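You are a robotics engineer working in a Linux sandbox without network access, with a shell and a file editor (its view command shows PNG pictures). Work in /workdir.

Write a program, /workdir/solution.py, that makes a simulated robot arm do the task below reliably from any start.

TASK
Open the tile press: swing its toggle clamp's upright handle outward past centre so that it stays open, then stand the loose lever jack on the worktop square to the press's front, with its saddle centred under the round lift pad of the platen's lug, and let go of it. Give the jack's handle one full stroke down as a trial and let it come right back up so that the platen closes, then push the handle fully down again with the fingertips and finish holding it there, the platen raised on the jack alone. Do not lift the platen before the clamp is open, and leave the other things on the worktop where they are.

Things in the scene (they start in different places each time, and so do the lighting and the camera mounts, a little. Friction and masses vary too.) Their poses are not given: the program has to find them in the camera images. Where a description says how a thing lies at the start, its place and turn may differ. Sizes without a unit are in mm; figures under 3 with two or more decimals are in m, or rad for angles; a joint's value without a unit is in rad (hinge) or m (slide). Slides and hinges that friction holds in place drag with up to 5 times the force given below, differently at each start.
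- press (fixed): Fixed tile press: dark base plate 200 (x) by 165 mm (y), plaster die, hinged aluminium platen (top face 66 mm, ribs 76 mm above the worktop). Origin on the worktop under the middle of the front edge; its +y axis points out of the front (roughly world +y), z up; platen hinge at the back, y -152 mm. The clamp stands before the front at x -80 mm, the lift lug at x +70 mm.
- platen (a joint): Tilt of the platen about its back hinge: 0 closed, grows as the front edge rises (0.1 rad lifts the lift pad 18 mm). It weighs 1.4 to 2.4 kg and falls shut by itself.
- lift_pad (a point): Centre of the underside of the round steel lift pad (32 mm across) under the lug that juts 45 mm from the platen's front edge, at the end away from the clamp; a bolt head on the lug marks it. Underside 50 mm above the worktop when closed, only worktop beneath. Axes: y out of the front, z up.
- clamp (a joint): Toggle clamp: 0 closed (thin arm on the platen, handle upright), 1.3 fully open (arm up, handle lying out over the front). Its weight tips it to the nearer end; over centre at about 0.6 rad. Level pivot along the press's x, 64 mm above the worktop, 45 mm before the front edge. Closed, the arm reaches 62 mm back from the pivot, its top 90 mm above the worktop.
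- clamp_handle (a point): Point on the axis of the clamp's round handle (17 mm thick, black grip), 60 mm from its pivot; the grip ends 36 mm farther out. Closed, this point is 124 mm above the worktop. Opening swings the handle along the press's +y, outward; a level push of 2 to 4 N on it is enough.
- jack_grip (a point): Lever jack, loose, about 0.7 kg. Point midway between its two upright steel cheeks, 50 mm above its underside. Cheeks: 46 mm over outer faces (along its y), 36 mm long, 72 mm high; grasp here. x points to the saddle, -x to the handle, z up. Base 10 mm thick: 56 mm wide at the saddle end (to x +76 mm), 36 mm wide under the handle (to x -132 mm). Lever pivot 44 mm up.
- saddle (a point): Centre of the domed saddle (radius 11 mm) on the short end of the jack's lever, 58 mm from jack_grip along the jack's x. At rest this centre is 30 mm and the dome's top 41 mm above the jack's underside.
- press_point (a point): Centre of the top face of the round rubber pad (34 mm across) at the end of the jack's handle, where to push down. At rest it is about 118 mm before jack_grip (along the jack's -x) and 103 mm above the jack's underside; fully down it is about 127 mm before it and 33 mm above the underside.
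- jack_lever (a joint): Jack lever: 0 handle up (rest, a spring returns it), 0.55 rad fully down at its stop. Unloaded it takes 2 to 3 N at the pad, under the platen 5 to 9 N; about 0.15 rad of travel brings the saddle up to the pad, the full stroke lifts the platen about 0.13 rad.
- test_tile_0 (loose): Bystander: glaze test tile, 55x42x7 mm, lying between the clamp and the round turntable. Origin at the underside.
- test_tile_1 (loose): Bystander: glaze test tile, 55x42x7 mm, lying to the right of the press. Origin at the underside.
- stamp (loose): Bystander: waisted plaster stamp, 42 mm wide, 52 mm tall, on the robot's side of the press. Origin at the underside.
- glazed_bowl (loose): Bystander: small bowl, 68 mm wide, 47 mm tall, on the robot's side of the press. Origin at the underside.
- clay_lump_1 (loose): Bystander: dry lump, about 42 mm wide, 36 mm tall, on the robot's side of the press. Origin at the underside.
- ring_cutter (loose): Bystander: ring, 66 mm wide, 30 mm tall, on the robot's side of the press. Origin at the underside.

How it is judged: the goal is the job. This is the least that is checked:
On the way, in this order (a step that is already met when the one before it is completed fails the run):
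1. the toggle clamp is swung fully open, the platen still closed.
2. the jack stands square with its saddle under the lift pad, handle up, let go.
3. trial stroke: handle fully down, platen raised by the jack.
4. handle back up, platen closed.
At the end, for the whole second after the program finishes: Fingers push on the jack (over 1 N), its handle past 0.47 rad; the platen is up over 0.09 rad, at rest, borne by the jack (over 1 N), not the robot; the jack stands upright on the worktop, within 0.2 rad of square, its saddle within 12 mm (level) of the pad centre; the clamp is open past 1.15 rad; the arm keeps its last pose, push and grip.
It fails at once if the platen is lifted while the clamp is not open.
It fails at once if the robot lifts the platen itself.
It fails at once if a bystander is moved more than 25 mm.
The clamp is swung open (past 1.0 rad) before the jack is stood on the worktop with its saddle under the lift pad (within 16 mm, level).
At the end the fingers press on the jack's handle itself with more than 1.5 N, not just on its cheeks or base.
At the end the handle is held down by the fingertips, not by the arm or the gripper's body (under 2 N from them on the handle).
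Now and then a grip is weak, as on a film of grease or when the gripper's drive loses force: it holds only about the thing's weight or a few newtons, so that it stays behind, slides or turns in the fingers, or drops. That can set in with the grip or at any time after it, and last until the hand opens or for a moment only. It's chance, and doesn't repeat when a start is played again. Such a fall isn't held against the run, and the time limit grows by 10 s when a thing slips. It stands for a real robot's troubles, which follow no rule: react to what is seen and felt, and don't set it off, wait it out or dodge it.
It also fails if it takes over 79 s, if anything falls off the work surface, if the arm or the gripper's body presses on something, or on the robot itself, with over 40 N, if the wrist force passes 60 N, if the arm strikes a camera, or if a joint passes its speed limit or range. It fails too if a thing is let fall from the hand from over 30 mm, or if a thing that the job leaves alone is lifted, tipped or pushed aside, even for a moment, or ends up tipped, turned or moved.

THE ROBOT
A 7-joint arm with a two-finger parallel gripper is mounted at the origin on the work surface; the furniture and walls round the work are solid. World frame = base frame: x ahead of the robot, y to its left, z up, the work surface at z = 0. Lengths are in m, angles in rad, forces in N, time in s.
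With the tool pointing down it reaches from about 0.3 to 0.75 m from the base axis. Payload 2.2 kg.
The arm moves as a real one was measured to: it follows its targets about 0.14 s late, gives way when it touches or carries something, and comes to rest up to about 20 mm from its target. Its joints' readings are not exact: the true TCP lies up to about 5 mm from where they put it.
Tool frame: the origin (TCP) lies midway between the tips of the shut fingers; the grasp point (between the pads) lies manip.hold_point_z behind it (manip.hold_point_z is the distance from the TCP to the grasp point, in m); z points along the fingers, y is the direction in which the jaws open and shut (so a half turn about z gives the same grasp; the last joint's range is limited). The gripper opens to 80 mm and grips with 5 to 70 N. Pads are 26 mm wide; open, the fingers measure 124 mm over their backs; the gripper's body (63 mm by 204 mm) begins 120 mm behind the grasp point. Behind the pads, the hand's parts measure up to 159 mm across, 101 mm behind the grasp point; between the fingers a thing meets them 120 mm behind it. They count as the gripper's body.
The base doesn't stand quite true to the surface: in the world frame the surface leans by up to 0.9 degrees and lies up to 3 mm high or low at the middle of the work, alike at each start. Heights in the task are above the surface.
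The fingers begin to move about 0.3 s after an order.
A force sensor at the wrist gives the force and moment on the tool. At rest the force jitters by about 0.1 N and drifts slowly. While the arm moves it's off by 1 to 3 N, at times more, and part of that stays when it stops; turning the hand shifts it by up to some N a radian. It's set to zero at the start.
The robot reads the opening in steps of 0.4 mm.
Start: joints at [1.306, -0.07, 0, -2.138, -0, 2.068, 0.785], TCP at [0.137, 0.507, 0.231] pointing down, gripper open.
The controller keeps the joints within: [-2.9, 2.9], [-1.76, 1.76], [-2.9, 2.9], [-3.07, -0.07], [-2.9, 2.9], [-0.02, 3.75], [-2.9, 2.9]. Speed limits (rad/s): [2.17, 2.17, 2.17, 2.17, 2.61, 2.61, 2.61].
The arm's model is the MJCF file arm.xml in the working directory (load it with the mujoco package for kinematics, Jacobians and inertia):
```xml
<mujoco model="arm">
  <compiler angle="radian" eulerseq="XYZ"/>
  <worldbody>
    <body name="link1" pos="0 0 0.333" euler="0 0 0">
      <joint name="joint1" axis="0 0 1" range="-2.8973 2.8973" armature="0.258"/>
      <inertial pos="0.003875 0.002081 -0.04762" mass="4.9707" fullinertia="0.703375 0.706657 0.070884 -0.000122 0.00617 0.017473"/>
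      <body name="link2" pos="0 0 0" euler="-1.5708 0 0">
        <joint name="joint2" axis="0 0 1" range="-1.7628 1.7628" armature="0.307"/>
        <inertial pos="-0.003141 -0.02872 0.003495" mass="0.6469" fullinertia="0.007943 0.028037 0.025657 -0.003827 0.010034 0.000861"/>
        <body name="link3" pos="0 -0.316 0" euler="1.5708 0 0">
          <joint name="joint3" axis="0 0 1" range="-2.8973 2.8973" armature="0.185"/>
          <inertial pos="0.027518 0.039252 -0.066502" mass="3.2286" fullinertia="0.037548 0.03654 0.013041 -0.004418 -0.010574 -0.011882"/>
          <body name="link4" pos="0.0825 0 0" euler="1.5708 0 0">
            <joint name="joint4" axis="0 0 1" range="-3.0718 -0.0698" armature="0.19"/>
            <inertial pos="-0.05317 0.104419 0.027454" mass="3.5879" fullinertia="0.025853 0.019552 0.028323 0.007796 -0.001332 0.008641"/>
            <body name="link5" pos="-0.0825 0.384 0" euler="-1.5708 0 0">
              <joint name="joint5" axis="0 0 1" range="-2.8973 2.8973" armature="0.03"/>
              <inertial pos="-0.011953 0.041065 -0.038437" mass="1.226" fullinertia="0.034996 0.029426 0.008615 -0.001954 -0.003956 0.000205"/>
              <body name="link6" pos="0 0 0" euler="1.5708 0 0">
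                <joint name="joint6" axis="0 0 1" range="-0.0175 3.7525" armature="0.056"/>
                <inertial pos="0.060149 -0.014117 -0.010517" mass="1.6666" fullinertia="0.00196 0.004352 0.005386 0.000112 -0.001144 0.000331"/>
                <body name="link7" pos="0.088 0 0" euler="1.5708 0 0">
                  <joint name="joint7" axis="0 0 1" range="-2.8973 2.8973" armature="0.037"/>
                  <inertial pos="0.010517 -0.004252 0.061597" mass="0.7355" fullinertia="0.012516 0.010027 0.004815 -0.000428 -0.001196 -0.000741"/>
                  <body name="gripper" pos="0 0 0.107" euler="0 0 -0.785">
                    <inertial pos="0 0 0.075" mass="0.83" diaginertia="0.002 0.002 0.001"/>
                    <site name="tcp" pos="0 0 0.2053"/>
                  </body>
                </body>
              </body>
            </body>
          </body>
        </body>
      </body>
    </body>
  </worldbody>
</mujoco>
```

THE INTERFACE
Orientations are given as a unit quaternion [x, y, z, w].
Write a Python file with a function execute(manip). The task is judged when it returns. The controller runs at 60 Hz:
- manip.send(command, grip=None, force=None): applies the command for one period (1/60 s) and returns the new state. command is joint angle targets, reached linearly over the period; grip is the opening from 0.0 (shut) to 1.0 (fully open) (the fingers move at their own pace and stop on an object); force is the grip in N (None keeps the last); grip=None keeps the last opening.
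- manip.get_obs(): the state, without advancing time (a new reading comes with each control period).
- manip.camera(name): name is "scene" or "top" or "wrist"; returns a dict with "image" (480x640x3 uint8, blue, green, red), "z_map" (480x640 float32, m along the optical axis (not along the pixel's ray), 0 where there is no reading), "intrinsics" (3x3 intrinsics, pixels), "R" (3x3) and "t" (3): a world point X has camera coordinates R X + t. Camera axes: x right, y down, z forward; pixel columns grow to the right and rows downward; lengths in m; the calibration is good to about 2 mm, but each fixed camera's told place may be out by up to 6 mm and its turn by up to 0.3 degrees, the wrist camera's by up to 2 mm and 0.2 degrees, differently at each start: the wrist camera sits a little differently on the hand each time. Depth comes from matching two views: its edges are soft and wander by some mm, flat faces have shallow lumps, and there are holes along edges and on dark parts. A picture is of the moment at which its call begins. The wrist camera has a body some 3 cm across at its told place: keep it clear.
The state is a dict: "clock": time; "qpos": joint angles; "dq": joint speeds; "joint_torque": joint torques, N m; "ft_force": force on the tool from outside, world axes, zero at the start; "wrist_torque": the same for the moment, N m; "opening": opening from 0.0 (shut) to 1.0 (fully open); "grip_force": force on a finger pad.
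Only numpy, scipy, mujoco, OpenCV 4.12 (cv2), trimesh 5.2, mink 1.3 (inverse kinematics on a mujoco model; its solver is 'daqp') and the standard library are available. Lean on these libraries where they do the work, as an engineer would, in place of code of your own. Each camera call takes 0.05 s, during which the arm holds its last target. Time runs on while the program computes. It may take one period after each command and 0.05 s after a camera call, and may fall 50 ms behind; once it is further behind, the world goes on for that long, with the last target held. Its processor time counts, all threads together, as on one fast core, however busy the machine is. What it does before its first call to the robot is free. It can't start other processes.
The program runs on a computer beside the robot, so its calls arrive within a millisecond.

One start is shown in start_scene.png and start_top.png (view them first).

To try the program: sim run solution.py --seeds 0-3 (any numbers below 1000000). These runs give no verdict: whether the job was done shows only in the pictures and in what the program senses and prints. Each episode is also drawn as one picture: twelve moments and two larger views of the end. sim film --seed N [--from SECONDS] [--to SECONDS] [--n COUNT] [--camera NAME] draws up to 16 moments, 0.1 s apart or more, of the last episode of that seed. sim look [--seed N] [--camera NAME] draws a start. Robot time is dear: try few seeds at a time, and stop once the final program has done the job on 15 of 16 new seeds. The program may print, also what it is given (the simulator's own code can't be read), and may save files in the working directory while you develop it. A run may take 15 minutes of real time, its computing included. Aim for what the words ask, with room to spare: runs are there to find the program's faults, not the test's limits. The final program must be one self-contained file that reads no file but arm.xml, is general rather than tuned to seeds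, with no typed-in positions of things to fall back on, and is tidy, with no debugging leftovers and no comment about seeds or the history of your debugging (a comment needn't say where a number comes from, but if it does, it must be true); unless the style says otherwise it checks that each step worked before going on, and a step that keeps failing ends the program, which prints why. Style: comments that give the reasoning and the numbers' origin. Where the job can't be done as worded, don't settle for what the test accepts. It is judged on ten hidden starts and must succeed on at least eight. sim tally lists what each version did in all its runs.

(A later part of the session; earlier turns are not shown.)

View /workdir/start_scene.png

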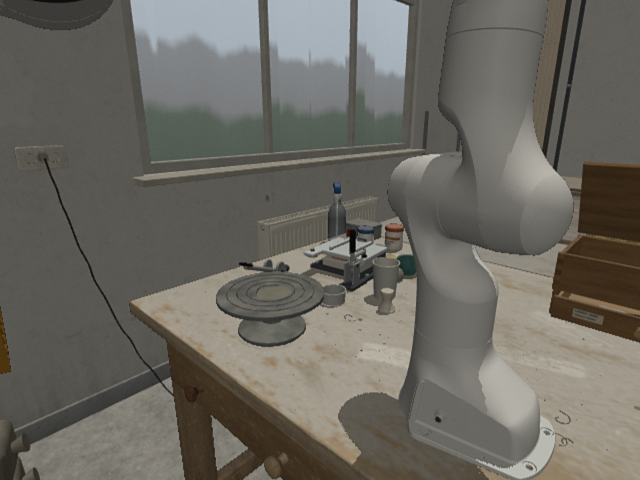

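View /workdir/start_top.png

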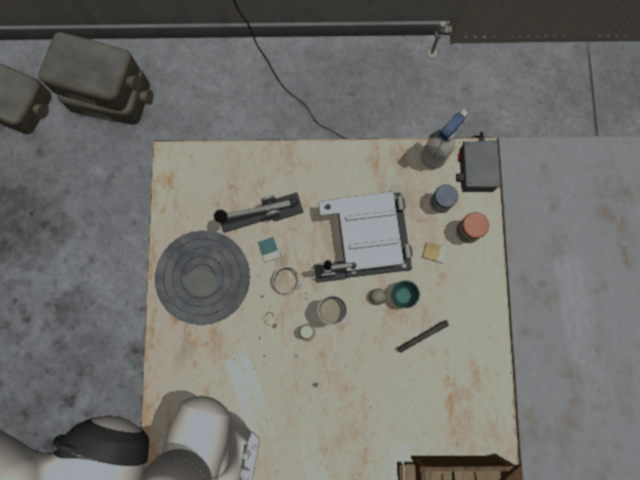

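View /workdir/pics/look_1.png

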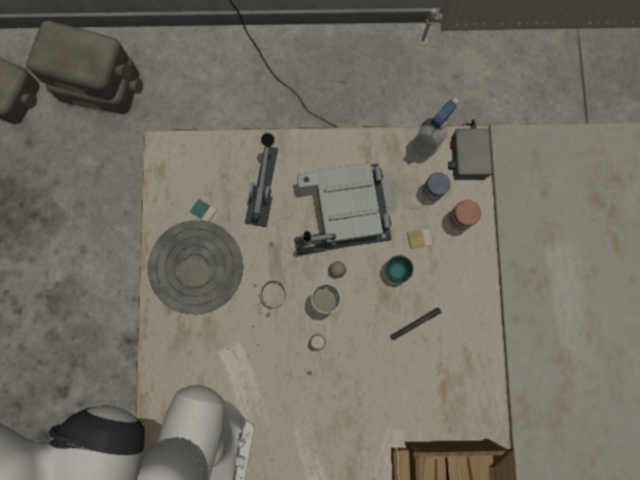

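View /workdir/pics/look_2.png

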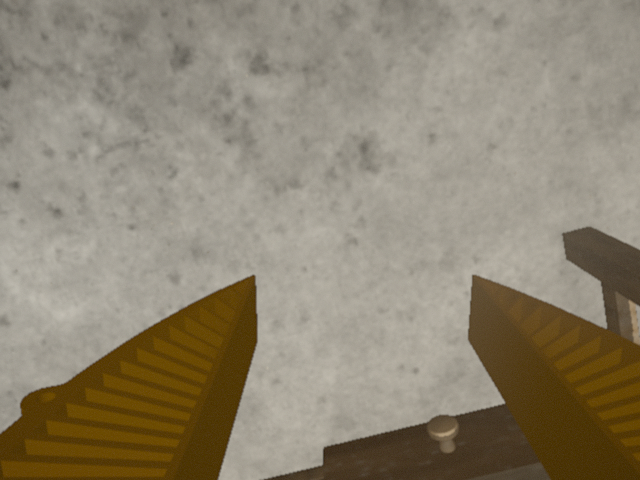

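```bash
cd /workdir; for s in 2 3 4 5 6 7 8 9 10 11 12 13; do sim look --seed $s --camera top; done; python -c "
import cv2,numpy as np
ims=[cv2.resize(cv2.imread(f'pics/look_{i}.png')[90:370,130:510],None,fx=1.3,fy=1.3) for i in range(3,15)]
cv2.imwrite('m.png',np.vstack([np.hstack(ims[i:i+3]) for i in range(0,12,3)]))"
```

View /workdir/m.png

```text
picture: /workdir/pics/look_3.png
picture: /workdir/pics/look_4.png
picture: /workdir/pics/look_5.png
picture: /workdir/pics/look_6.png
picture: /workdir/pics/look_7.png
picture: /workdir/pics/look_8.png
picture: /workdir/pics/look_9.png
picture: /workdir/pics/look_10.png
picture: /workdir/pics/look_11.png
picture: /workdir/pics/look_12.png
picture: /workdir/pics/look_13.png
picture: /workdir/pics/look_14.png
```

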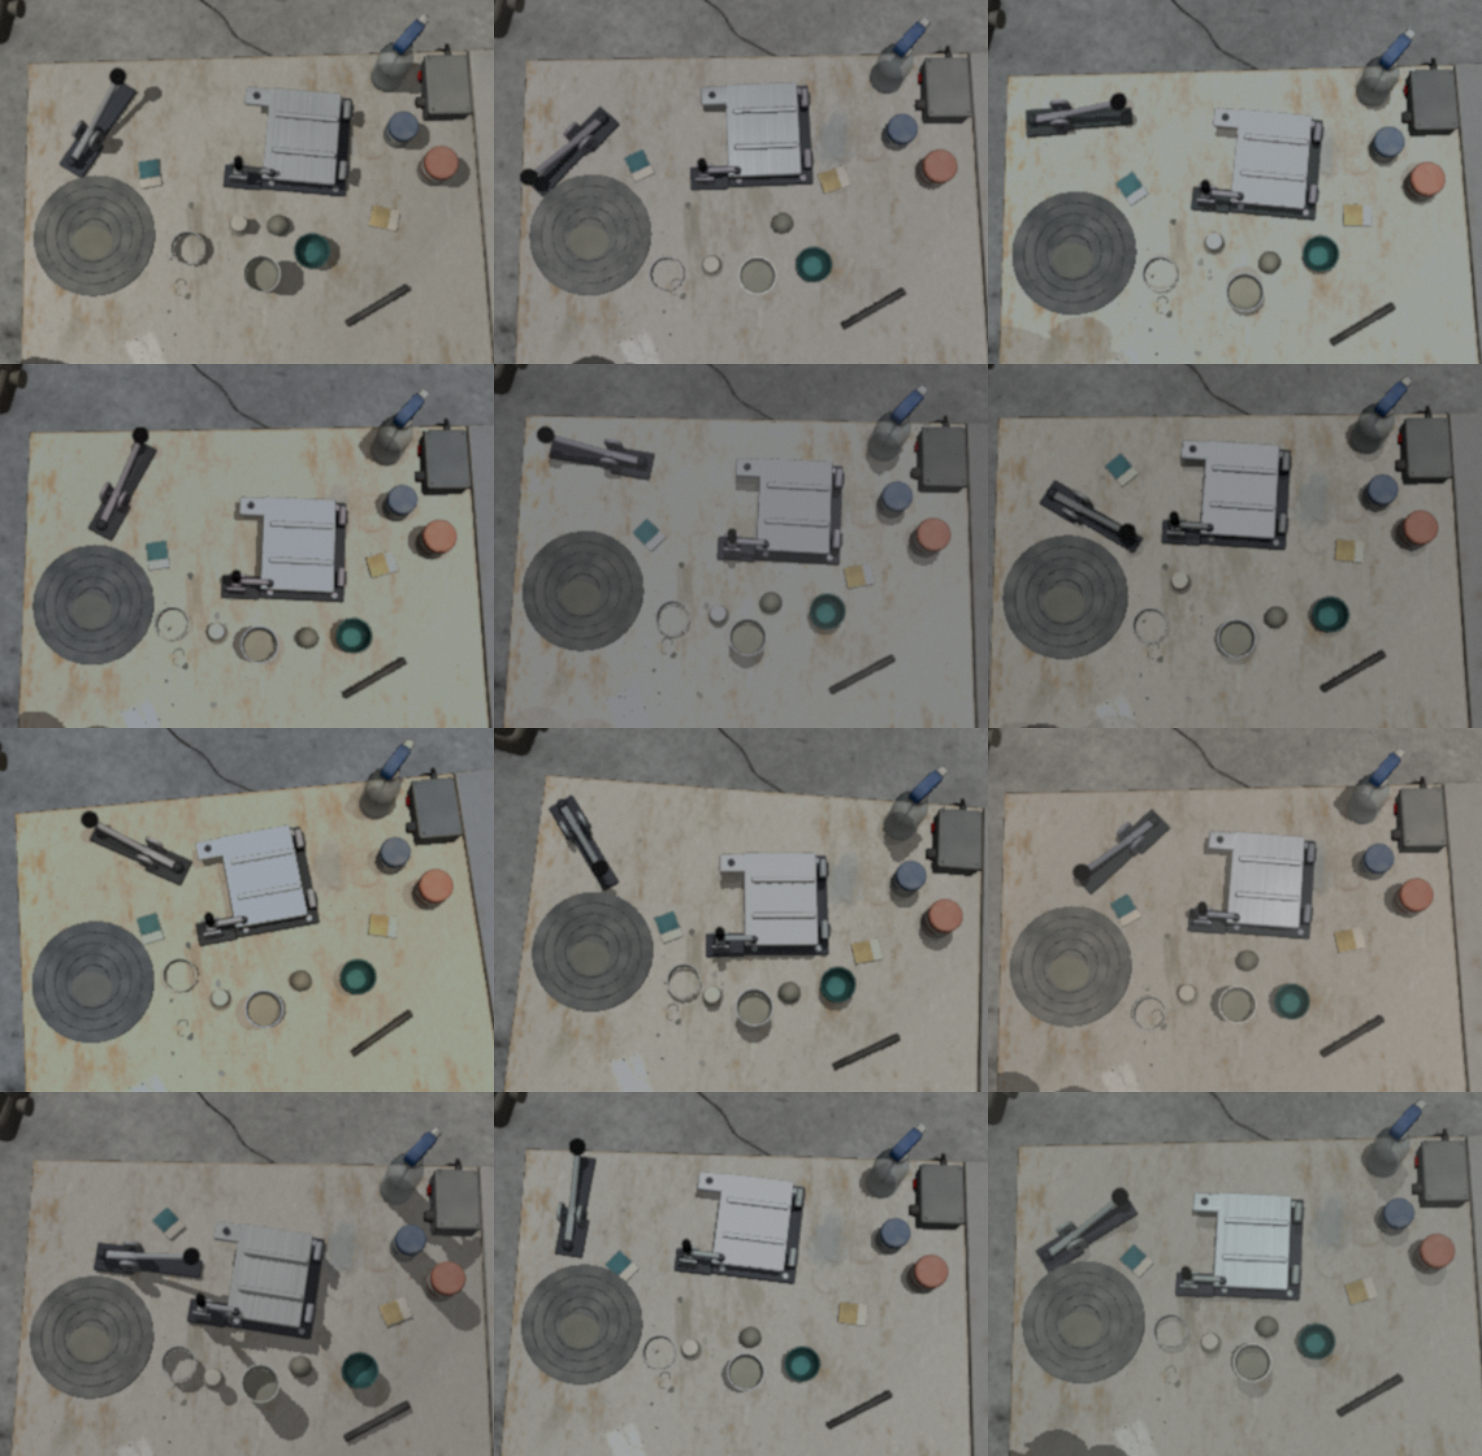

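```bash
cd /workdir; mkdir -p d; cat > cap0.py <<'E'
import pickle,time,numpy as np
def execute(manip):
    d={n:manip.camera(n) for n in ('top','scene','wrist')}
    d['obs']=manip.get_obs(); d['hz']=manip.hold_point_z
    print(d['hz'],d['obs'],[a for a in dir(manip) if not a.startswith('_')])
    for n in ('top','scene','wrist'):
        c=d[n]; print(n,-c['R'].T@c['t'],c['R'],c['intrinsics'])
    pickle.dump(d,open(f'd/c0_{time.time():.3f}.pkl','wb'))
E
sim run cap0.py --seeds 0-1; ls d
```

```text
seed 0: ran (1.45 s)
  peaks (forces smoothed over 0.04 s; joint_speed as a share of its limit): {'wrist_N': 0.02, 'joint_speed': 0.0}
  printed:
    0.0189 {'clock': 0.15, 'qpos': array([ 1.30599882e+00, -7.03878953e-02, -7.23985874e-07, -2.13931736e+00,
            5.49336989e-07,  2.06779134e+00,  7.84998860e-01]), 'dq': array([ 4.05050499e-04,  4.76033298e-04, -5.80845207e-04,  4.89028776e-04,
            1.28178796e-03, -2.71579412e-05,  2.86272377e-05]), 'joint_torque': array([ -0.17271416, -27.76896895,  -0.26965172,  22.82831608,
             0.49525998,   2.47239061,  -0.13959176]), 'ft_force': array([-0.01226861,  0.04277784, -0.04024369]), 'wrist_torque': array([ 0.00310106, -0.00941974, -0.00283803]), 'grip_force': 0.0, 'opening': 1.0017391304347827} ['Unreachable', 'camera', 'get_obs', 'hold_point_z', 'send']
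    top [ 0.20688855 -0.23371741  1.49607125] [[ 0.00257398 -0.99998801 -0.00416676]
     [-0.98238868 -0.00175015 -0.18684061]
     [ 0.18683107  0.0045743  -0.98238141]] [[602.61608614   0.         316.19919573]
     [  0.         602.61608614 236.87818945]
     [  0.           0.           1.        ]]
    scene [-0.21571662  0.51117861  0.44286147] [[-0.76741185 -0.64060976 -0.02642316]
     [-0.19032079  0.2669599  -0.94472769]
     [ 0.61225571 -0.71996635 -0.32678955]] [[392.77829889   0.         324.42641424]
     [  0.         392.77829889 239.79684344]
     [  0.           0.           1.        ]]
    wrist [0.1419707  0.58274076 0.41567969] [[ 9.65022754e-01 -2.62165551e-01 -5.54373874e-04]
     [-2.53507439e-01 -9.33687323e-01  2.52907020e-01]
     [-6.68211200e-02 -2.43920491e-01 -9.67490430e-01]] [[523.87782158   0.         326.26412655]
     [  0.         523.87782158 237.05378112]
     [  0.           0.           1.        ]]
seed 1: ran (1.45 s)
  peaks (forces smoothed over 0.04 s; joint_speed as a share of its limit): {'wrist_N': 0.02, 'joint_speed': 0.0}
  printed:
    0.0189 {'clock': 0.15, 'qpos': array([ 1.30600143e+00, -7.03889543e-02, -2.97419499e-06, -2.13930549e+00,
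           -7.07931584e-07,  2.06779112e+00,  7.84995925e-01]), 'dq': array([-0.00072077,  0.00017925, -0.00069286, -0.00091478, -0.00041349,
           -0.0006907 ,  0.00020933]), 'joint_torque': array([ -0.26993214, -27.76662729,  -0.23172154,  22.87129066,
             0.53148223,   2.50378229,  -0.08388856]), 'ft_force': array([ 0.03531788, -0.00936659, -0.00101026]), 'wrist_torque': array([-0.00148   , -0.00461157, -0.00778133]), 'grip_force': 0.0, 'opening': 1.0017391304347827} ['Unreachable', 'camera', 'get_obs', 'hold_point_z', 'send']
    top [ 0.20664617 -0.24437894  1.49151976] [[-1.90521910e-02 -9.99811812e-01 -3.65430833e-03]
     [-9.86192342e-01  1.93937783e-02 -1.64464419e-01]
     [ 1.64504339e-01  4.70443374e-04 -9.86376247e-01]] [[602.61608614   0.         316.19919573]
     [  0.         602.61608614 236.87818945]
     [  0.           0.           1.        ]]
    scene [-0.19953441  0.5295461   0.44558223] [[-0.74399343 -0.66815716 -0.00630707]
     [-0.21691359  0.25043977 -0.94351917]
     [ 0.63199863 -0.70060398 -0.33125791]] [[392.77829889   0.         324.42641424]
     [  0.         392.77829889 239.79684344]
     [  0.           0.           1.        ]]
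    wrist [0.1419704  0.58274088 0.41568057] [[ 9.65022754e-01 -2.62165551e-01 -5.54373874e-04]
     [-2.53507439e-01 -9.33687323e-01  2.52907020e-01]
     [-6.68211200e-02 -2.43920491e-01 -9.67490430e-01]] [[523.87782158   0.         326.26412655]
     [  0.         523.87782158 237.05378112]
     [  0.           0.           1.        ]]
2 run
c0_1799215805.517.pkl
c0_1799215807.121.pkl
```

```bash
cd /workdir; cat > vz.py <<'E'
import numpy as np,cv2,pickle,glob
def cloud(c):
    K=c['intrinsics'];z=c['z_map'];v,u=np.mgrid[:480,:640]
    P=np.stack([(u-K[0,2])/K[0,0]*z,(v-K[1,2])/K[1,1]*z,z],-1)
    return (P-c['t'])@c['R']
def hm(c,lo=-.01,hi=.15):
    P=cloud(c);h=cv2.applyColorMap(np.clip((P[...,2]-lo)/(hi-lo)*255,0,255).astype('uint8'),cv2.COLORMAP_TURBO);h[c['z_map']==0]=0
    return h
E
python -c "
from vz import *
rows=[]
for f in sorted(glob.glob('d/c0*')):
    d=pickle.load(open(f,'rb'));c=d['top']
    rows.append(np.hstack([cv2.resize(x[110:350,130:450],None,fx=2.5,fy=2.5,interpolation=0) for x in (c['image'],hm(c))]))
    P=cloud(c)
    for uv in [(155,142),(497,139),(200,280),(327,207),(260,210),(327,265),(400,400)]: print(uv,P[uv[1],uv[0]])
cv2.imwrite('m.png',np.vstack(rows))"
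```

View /workdir/m.png

```text
(155, 142) [0.70832812 0.16464019 0.00980329]
(497, 139) [ 0.70518748 -0.7174154  -0.0101327 ]
(200, 280) [0.34362216 0.02877266 0.09179057]
(327, 207) [ 0.51827399 -0.27130743  0.06064153]
(260, 210) [ 0.52357585 -0.10443434  0.01635766]
(327, 265) [ 0.38447878 -0.26928243 -0.0048817 ]
(400, 400) [ 0.0536026  -0.43851456 -0.01042336]
(155, 142) [ 0.20688855 -0.23371741  1.49607125]
(497, 139) [ 0.20688855 -0.23371741  1.49607125]
(200, 280) [0.36983343 0.04330004 0.09891988]
(327, 207) [ 0.5677103  -0.25402935  0.00552969]
(260, 210) [ 0.55928159 -0.08397096  0.00692719]
(327, 265) [ 0.41813518 -0.25383412  0.01143536]
(400, 400) [ 0.09340763 -0.42823915  0.00639916]
```

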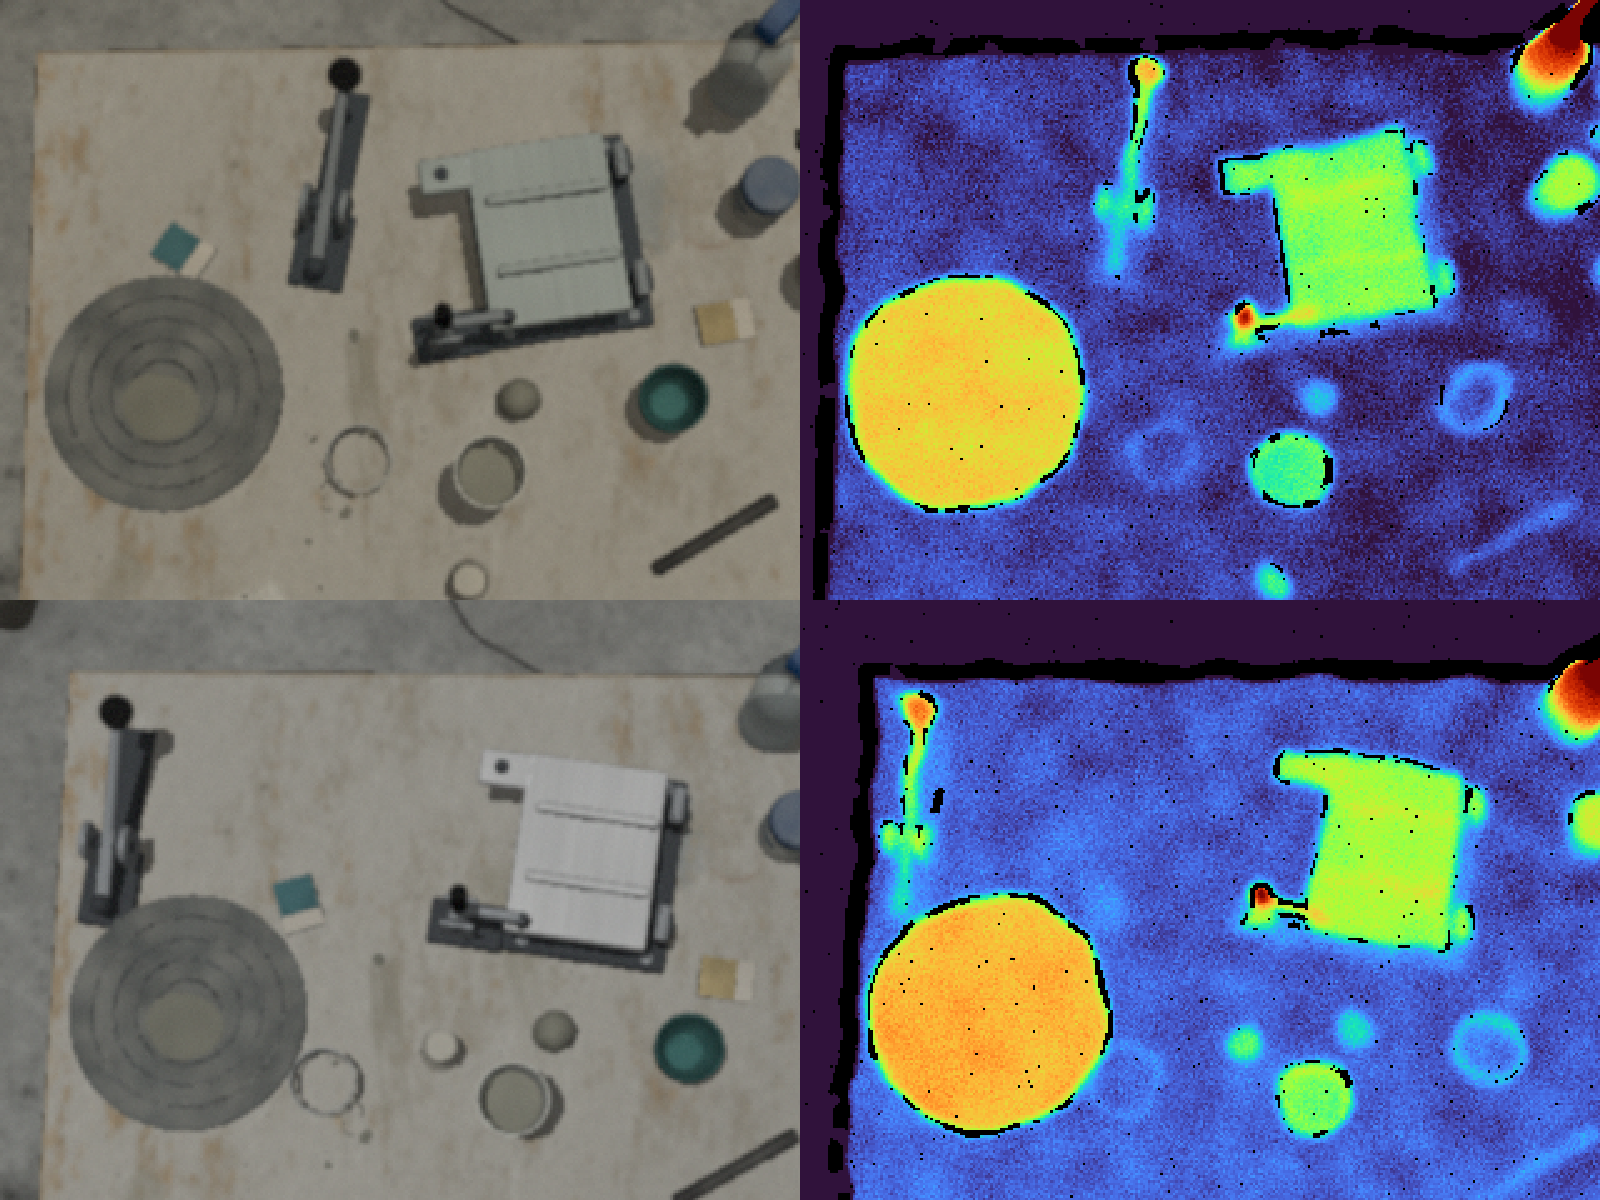

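```bash
cd /workdir; cat > cap1.py <<'E'
import pickle,time,numpy as np,mujoco,mink
from scipy.spatial.transform import Rotation as Rot
m=mujoco.MjModel.from_xml_path('arm.xml')
cfg=mink.Configuration(m)
task=mink.FrameTask('tcp','site',1.0,1.0); post=mink.PostureTask(m,cost=[0,0,.02,0,0,0,0])
post.set_target(np.zeros(7)); lim=[mink.ConfigurationLimit(m)]
def down(y):
    c,s=np.cos(y),np.sin(y); return np.array([[c,s,0],[s,-c,0],[0,0,-1.]])
def ik(p,y,q,n=30):
    cfg.update(q); task.set_target(mink.SE3.from_rotation_and_translation(mink.SO3.from_matrix(down(y)),np.array(p)))
    for i in range(n): cfg.integrate_inplace(mink.solve_ik(cfg,[task,post],1,'daqp',1e-4,limits=lim),1)
    return cfg.q.copy()
def execute(manip):
    log=[];D={'top':manip.camera('top'),'views':[]}
    q=manip.get_obs()['qpos'].copy()
    def send(q,g=None):
        o=manip.send(q,g); log.append((q.copy(),o)); return o
    def go(q1,T,w=.7,g=None):
        nonlocal q
        n=int(T*60)
        for i in range(1,n+1):
            s=i/n;s=s**3*(10-15*s+6*s*s); send(q+(q1-q)*s,g)
        q=q1
        for i in range(int(w*60)): send(q,g)
    def snap(): D['views'].append((manip.camera('wrist'),manip.get_obs()))
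    go(ik([.52,-.0,.30],0,q),2.2);snap()
    go(ik([.50,-.27,.30],0,q),1.2);snap()
    go(ik([.50,-.22,.20],-1.57,q),1.6,g=0.0);snap()
    go(ik([.56,-.03,.18],-1.57,q),1.3,g=1.0);snap()
    for d in ([0,0,.02],[0.02,0,.02],[0.02,.02,.02]):
        go(ik(np.add([.56,-.03,.18],d),-1.57,q),.8,.4)
    D['log']=log
    pickle.dump(D,open(f'd/c1_{time.time():.3f}.pkl','wb'))
E
python -c "
from cap1 import *
q=np.array([1.306, -0.07, 0, -2.138, -0, 2.068, 0.785]);cfg.update(q);print(cfg.get_transform_frame_to_world('tcp','site').as_matrix().round(3))
for p,y in (([.52,0,.3],0),([.5,-.22,.2],-1.57)): q=ik(p,y,q);print(q)
t=time.time();ik([.5,-.22,.2],-1.57,q,100);print(time.time()-t)
" && sim run cap1.py --seeds 0,7
```

```text
[[ 0.262  0.965 -0.     0.137]
 [ 0.965 -0.262  0.     0.507]
 [-0.    -0.    -1.     0.231]
 [ 0.     0.     0.     1.   ]]
[-3.87052056e-06 -1.27099522e-01 -1.13617558e-14 -2.02334474e+00
 -7.69103573e-06  1.89624521e+00  7.84999520e-01]
[-4.14510504e-01  2.17874382e-02 -1.05384263e-15 -2.11104320e+00
 -8.68005579e-06  2.13283064e+00  1.94049396e+00]
0.014512062072753906
seed 0: ran (14.25 s)
  peaks (forces smoothed over 0.04 s; joint_speed as a share of its limit): {'wrist_N': 1.87, 'joint_speed': 0.72}
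seed 7: ran (14.25 s)
  peaks (forces smoothed over 0.04 s; joint_speed as a share of its limit): {'wrist_N': 1.87, 'joint_speed': 0.72}
seed 0 drawn, picture: /workdir/pics/film_4_0.png
seed 7 drawn, picture: /workdir/pics/film_4_7.png
2 run
```

```bash
cd /workdir; python -c "
from vz import *
for k,f in enumerate(sorted(glob.glob('d/c1*'))):
    d=pickle.load(open(f,'rb'))
    cv2.imwrite(f'm{k}.png',np.vstack([np.hstack([c['image'],hm(c,-.01,.12)]) for c,o in d['views']]))
np.set_printoptions(precision=4,suppress=True,linewidth=200)
for i in range(0,len(d['log']),8):
    q,o=d['log'][i];print(round(o['clock'],2),(q-o['qpos'])*1000//1,o['ft_force'].round(1),round(o['opening'],3))
"
```

View /workdir/m0.png

View /workdir/m1.png

View /workdir/pics/film_4_7.png

```text
0.07 [-1.  0. -1. -1.  0. -1.  0.] [ 0.  -0.1  0.2] 1.002
0.2 [-4. -1. -1.  0.  0. -1.  0.] [-0.1 -0.1  0. ] 1.002
0.33 [-21.  -1.   0.   2.   0.  -3.   0.] [-0.7  0.  -0.2] 1.002
0.47 [-48.  -3.   0.   6.   0.  -9.  -1.] [-1.7  0.5 -0.1] 1.002
0.6 [-77.  -6.   2.  12.   0. -18.  -1.] [-1.9  0.4 -0.6] 1.002
0.73 [-105.  -11.    4.   19.   -1.  -31.    0.] [-2.6  0.6 -0.6] 1.002
0.87 [-128.  -16.    7.   22.   -1.  -40.    0.] [-1.8  1.  -1.1] 1.002
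1.0 [-145.  -22.    9.   20.    0.  -43.   -1.] [-0.9  0.5 -0.1] 1.002
1.13 [-153.  -28.   11.   15.   -1.  -45.    0.] [ 0.9  1.4 -0.3] 1.002
1.27 [-153.  -33.   13.   11.    0.  -44.    3.] [ 2.   1.  -0.1] 1.002
1.4 [-144.  -35.   14.    8.   -1.  -43.    6.] [ 1.3 -0.3 -1.2] 1.002
1.53 [-127.  -35.   14.    6.   -1.  -40.    8.] [ 1.1 -2.1  1.4] 1.002
1.67 [-105.  -33.   14.    5.   -1.  -37.    9.] [-0.8 -2.   0.9] 1.002
1.8 [-80. -29.  14.   4.  -1. -33.   9.] [ 0.6 -3.5  1.1] 1.002
1.93 [-54. -25.  14.   4.  -1. -29.   9.] [ 1.1 -0.5 -1. ] 1.002
2.07 [-31. -22.  14.   4.  -1. -26.   9.] [ 0.4 -1.5 -0.2] 1.002
2.2 [-15. -20.  14.   3.  -1. -23.   9.] [-0.3 -1.3 -0.3] 1.002
2.33 [-11. -19.  14.   3.  -1. -23.   9.] [-0.  -0.3 -0.2] 1.002
2.47 [-11. -19.  13.   3.  -1. -22.   9.] [-0.  -0.2 -0. ] 1.002
2.6 [-11. -19.  12.   3.  -1. -22.   9.] [-0.1 -0.3 -0.1] 1.002
2.73 [-11. -19.  12.   3.  -1. -22.   9.] [-0.  -0.2 -0.1] 1.002
2.87 [-11. -19.  12.   3.  -1. -22.   9.] [-0.  -0.2  0. ] 1.002
3.05 [-11. -19.  12.   3.  -1. -22.   9.] [-0.1 -0.3 -0.1] 1.002
3.18 [-25. -15.  12.   8.  -1. -23.  -5.] [ 0.1  0.  -0.1] 1.002
3.32 [-60.  -2.  12.  23.  -1. -25. -48.] [-0.2  1.  -0.1] 1.002
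3.45 [-98.  21.  12.  45.  -1. -29. -90.] [0.1 1.7 0.8] 1.002
3.58 [-119.   46.   12.   67.   -1.  -32. -112.] [-0.1  2.1 -0.1] 1.002
3.72 [-117.   56.   12.   76.   -1.  -34. -112.] [0.8 0.3 0.2] 1.002
3.85 [-95.  50.  12.  71.  -1. -36. -93.] [-0.2 -1.6  0.9] 1.002
3.98 [-60.  35.  12.  58.  -1. -35. -61.] [ 0.7 -2.4 -0.1] 1.002
4.12 [-25.  19.  12.  41.  -1. -32. -28.] [-1.4 -3.2 -0.5] 1.002
4.25 [ -6.   9.  12.  30.  -1. -29. -10.] [-0.5 -1.7 -0.3] 1.002
4.38 [ -6.   8.   9.  26.  -1. -26.  -9.] [ 0.1 -0.4 -0.2] 1.002
4.52 [ -6.   8.   6.  25.  -1. -25.  -9.] [-0.1 -0.3  0.1] 1.002
4.65 [ -6.   8.   5.  25.  -1. -25.  -9.] [-0.2 -0.5  0. ] 1.002
4.78 [ -6.   8.   5.  25.  -1. -25.  -9.] [-0.1 -0.4 -0.1] 1.002
4.97 [ -6.   8.   5.  25.  -1. -25.  -9.] [-0.1 -0.4  0. ] 1.002
5.1 [ -5.   8.   5.  23.  -1. -23.   3.] [-0.2 -0.2  0.1] 1.002
5.23 [ -2.   8.   5.  14.  -1. -14.  57.] [-0.1 -0.3  0.1] 1.002
5.37 [  4.   6.   5.  -5.  -1.   5. 126.] [-0.2 -0.9  0.2] 0.903
5.5 [ 12.   1.   2. -30.  -1.  33. 192.] [-0.3 -0.5  0.9] 0.742
5.63 [ 16.  -5.   0. -47.  -1.  50. 245.] [-0.2 -0.7 -0.1] 0.577
5.77 [ 17.  -9.  -1. -56.  -1.  56. 276.] [-1.2 -0.9  0.5] 0.411
5.9 [ 16. -12.  -2. -57.  -1.  57. 279.] [-0.7 -0.5  0.2] 0.246
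6.03 [ 14. -14.  -2. -53.  -1.  52. 255.] [-0.4 -0.4 -0.1] 0.08
6.17 [ 11. -14.  -2. -44.  -1.  44. 208.] [-0.3 -0.1 -0. ] 0.004
6.3 [  8. -14.  -2. -33.  -1.  34. 146.] [-1.4 -0.5  0.1] 0.004
6.43 [  6. -14.  -2. -22.  -1.  24.  84.] [-0.2 -0.   0. ] 0.004
6.57 [  5. -14.  -2. -15.  -1.  17.  41.] [-0.7 -0.2 -0.1] 0.004
6.7 [  5. -14.  -2. -14.  -1.  16.  26.] [-0.5 -0.4  0.3] 0.004
6.83 [  5. -14.  -2. -14.  -1.  16.  22.] [-0.4 -0.4  0. ] 0.004
6.97 [  5. -14.  -2. -14.  -1.  15.  21.] [-0.5 -0.4  0.2] 0.004
7.1 [  5. -14.  -2. -14.  -1.  15.  21.] [-0.4 -0.3  0.1] 0.004
7.23 [  5. -14.  -2. -14.  -1.  15.  21.] [-0.6 -0.4  0.1] 0.004
7.42 [  7. -13.  -2. -14.  -1.  16.  23.] [-0.5 -0.4  0.1] 0.004
7.55 [ 22. -10.  -2. -13.   0.  17.  37.] [-0.9 -1.2  0.1] 0.004
7.68 [ 46.  -4.  -2. -10.   0.  20.  59.] [-1.  -1.  -0.5] 0.063
7.82 [67.  6. -2. -5. -1. 22. 78.] [-0.4 -1.3 -0.3] 0.224
7.95 [77. 12. -4.  0. -1. 22. 88.] [-0.7 -1.1  0.4] 0.385
8.08 [75. 15. -5.  5. -1. 19. 85.] [-0.8 -0.1  0.4] 0.55
8.22 [61. 14. -6.  9. -1. 15. 72.] [0.2 0.4 0. ] 0.716
8.35 [40. 11. -6. 12. -1. 11. 52.] [ 0.5  0.2 -1.4] 0.885
8.48 [18.  9. -6. 13. -1.  7. 32.] [-0.5  1.  -0.4] 0.988
8.62 [ 5.  7. -6. 13. -1.  6. 19.] [-0.6  0.5  0.1] 0.997
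8.75 [ 4.  7. -6. 13. -1.  6. 17.] [-0.6 -0.6  0. ] 1.002
8.88 [ 4.  7. -6. 13. -1.  6. 17.] [-0.6 -0.6 -0.1] 1.002
9.02 [ 4.  7. -6. 13. -1.  6. 17.] [-0.6 -0.4 -0. ] 1.002
9.15 [ 4.  7. -6. 13. -1.  6. 17.] [-0.5 -0.6 -0.1] 1.002
9.28 [ 4.  7. -6. 13. -1.  6. 17.] [-0.4 -0.5 -0.1] 1.002
9.47 [ 4.  7. -6. 14. -1.  4. 17.] [-0.5 -0.6 -0.2] 1.002
9.6 [ 4.  3. -6. 17. -1. -3. 17.] [-0.7 -0.3 -0.1] 1.002
9.73 [  4.  -3.  -6.  22.  -1. -17.  17.] [-0.9 -0.6 -0.5] 1.002
9.87 [  4.  -9.  -6.  22.  -1. -31.  17.] [-0.4 -0.1 -0.2] 1.002
10.0 [  4. -13.  -6.  17.  -1. -33.  17.] [-0.5 -0.1 -0. ] 1.002
10.13 [  4. -14.  -6.  10.  -1. -27.  17.] [-0.5 -0.2 -0.2] 1.002
10.27 [  4. -14.  -6.   6.  -1. -24.  17.] [-0.5 -0.3 -0.2] 1.002
10.4 [  4. -14.  -6.   6.  -1. -24.  17.] [-0.7 -0.5 -0.2] 1.002
10.53 [  4. -14.  -6.   6.  -1. -23.  17.] [-0.7 -0.3 -0.1] 1.002
10.67 [  4. -13.  -6.   8.  -1. -24.  17.] [-0.5 -0.3 -0.2] 1.002
10.8 [  5.  -4.  -6.  19.  -1. -26.  18.] [-0.9 -0.3 -0.4] 1.002
10.93 [  5.  12.  -6.  36.  -1. -29.  18.] [-0.5 -0.2 -0.3] 1.002
11.07 [  6.  28.  -6.  50.  -1. -30.  18.] [-0.7 -0.1 -0.2] 1.002
11.2 [  6.  32.  -6.  49.  -1. -28.  19.] [-1.  -0.3  0.4] 1.002
11.33 [  6.  23.  -6.  38.  -1. -26.  19.] [-0.4 -0.7  0.2] 1.002
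11.47 [  6.  13.  -6.  29.  -1. -25.  19.] [-0.4 -0.5 -0.2] 1.002
11.6 [  6.  10.  -6.  26.  -1. -25.  19.] [-0.5 -0.7  0. ] 1.002
11.73 [  6.   9.  -6.  25.  -1. -24.  19.] [-0.6 -0.7  0. ] 1.002
11.87 [  7.   9.  -6.  25.  -1. -24.  19.] [-0.6 -0.5 -0. ] 1.002
12.0 [ 12.   9.  -6.  24.  -1. -24.  24.] [-0.5 -0.5 -0.1] 1.002
12.13 [ 20.   8.  -6.  24.  -1. -24.  31.] [-0.6 -0.7  0.1] 1.002
12.27 [ 23.   8.  -6.  23.  -1. -23.  33.] [-0.4 -0.7 -0.1] 1.002
12.4 [ 18.   7.  -6.  22.  -1. -23.  28.] [-0.8 -0.3 -0.1] 1.002
12.53 [ 11.   7.  -6.  22.  -1. -23.  22.] [-0.6 -0.3 -0. ] 1.002
12.67 [  9.   7.  -6.  22.  -1. -23.  20.] [-0.4 -0.2 -0. ] 1.002
12.8 [  9.   7.  -6.  22.  -1. -23.  20.] [-0.5 -0.1  0. ] 1.002
12.93 [  9.   7.  -6.  22.  -1. -23.  20.] [-0.6 -0.3 -0. ] 1.002
```

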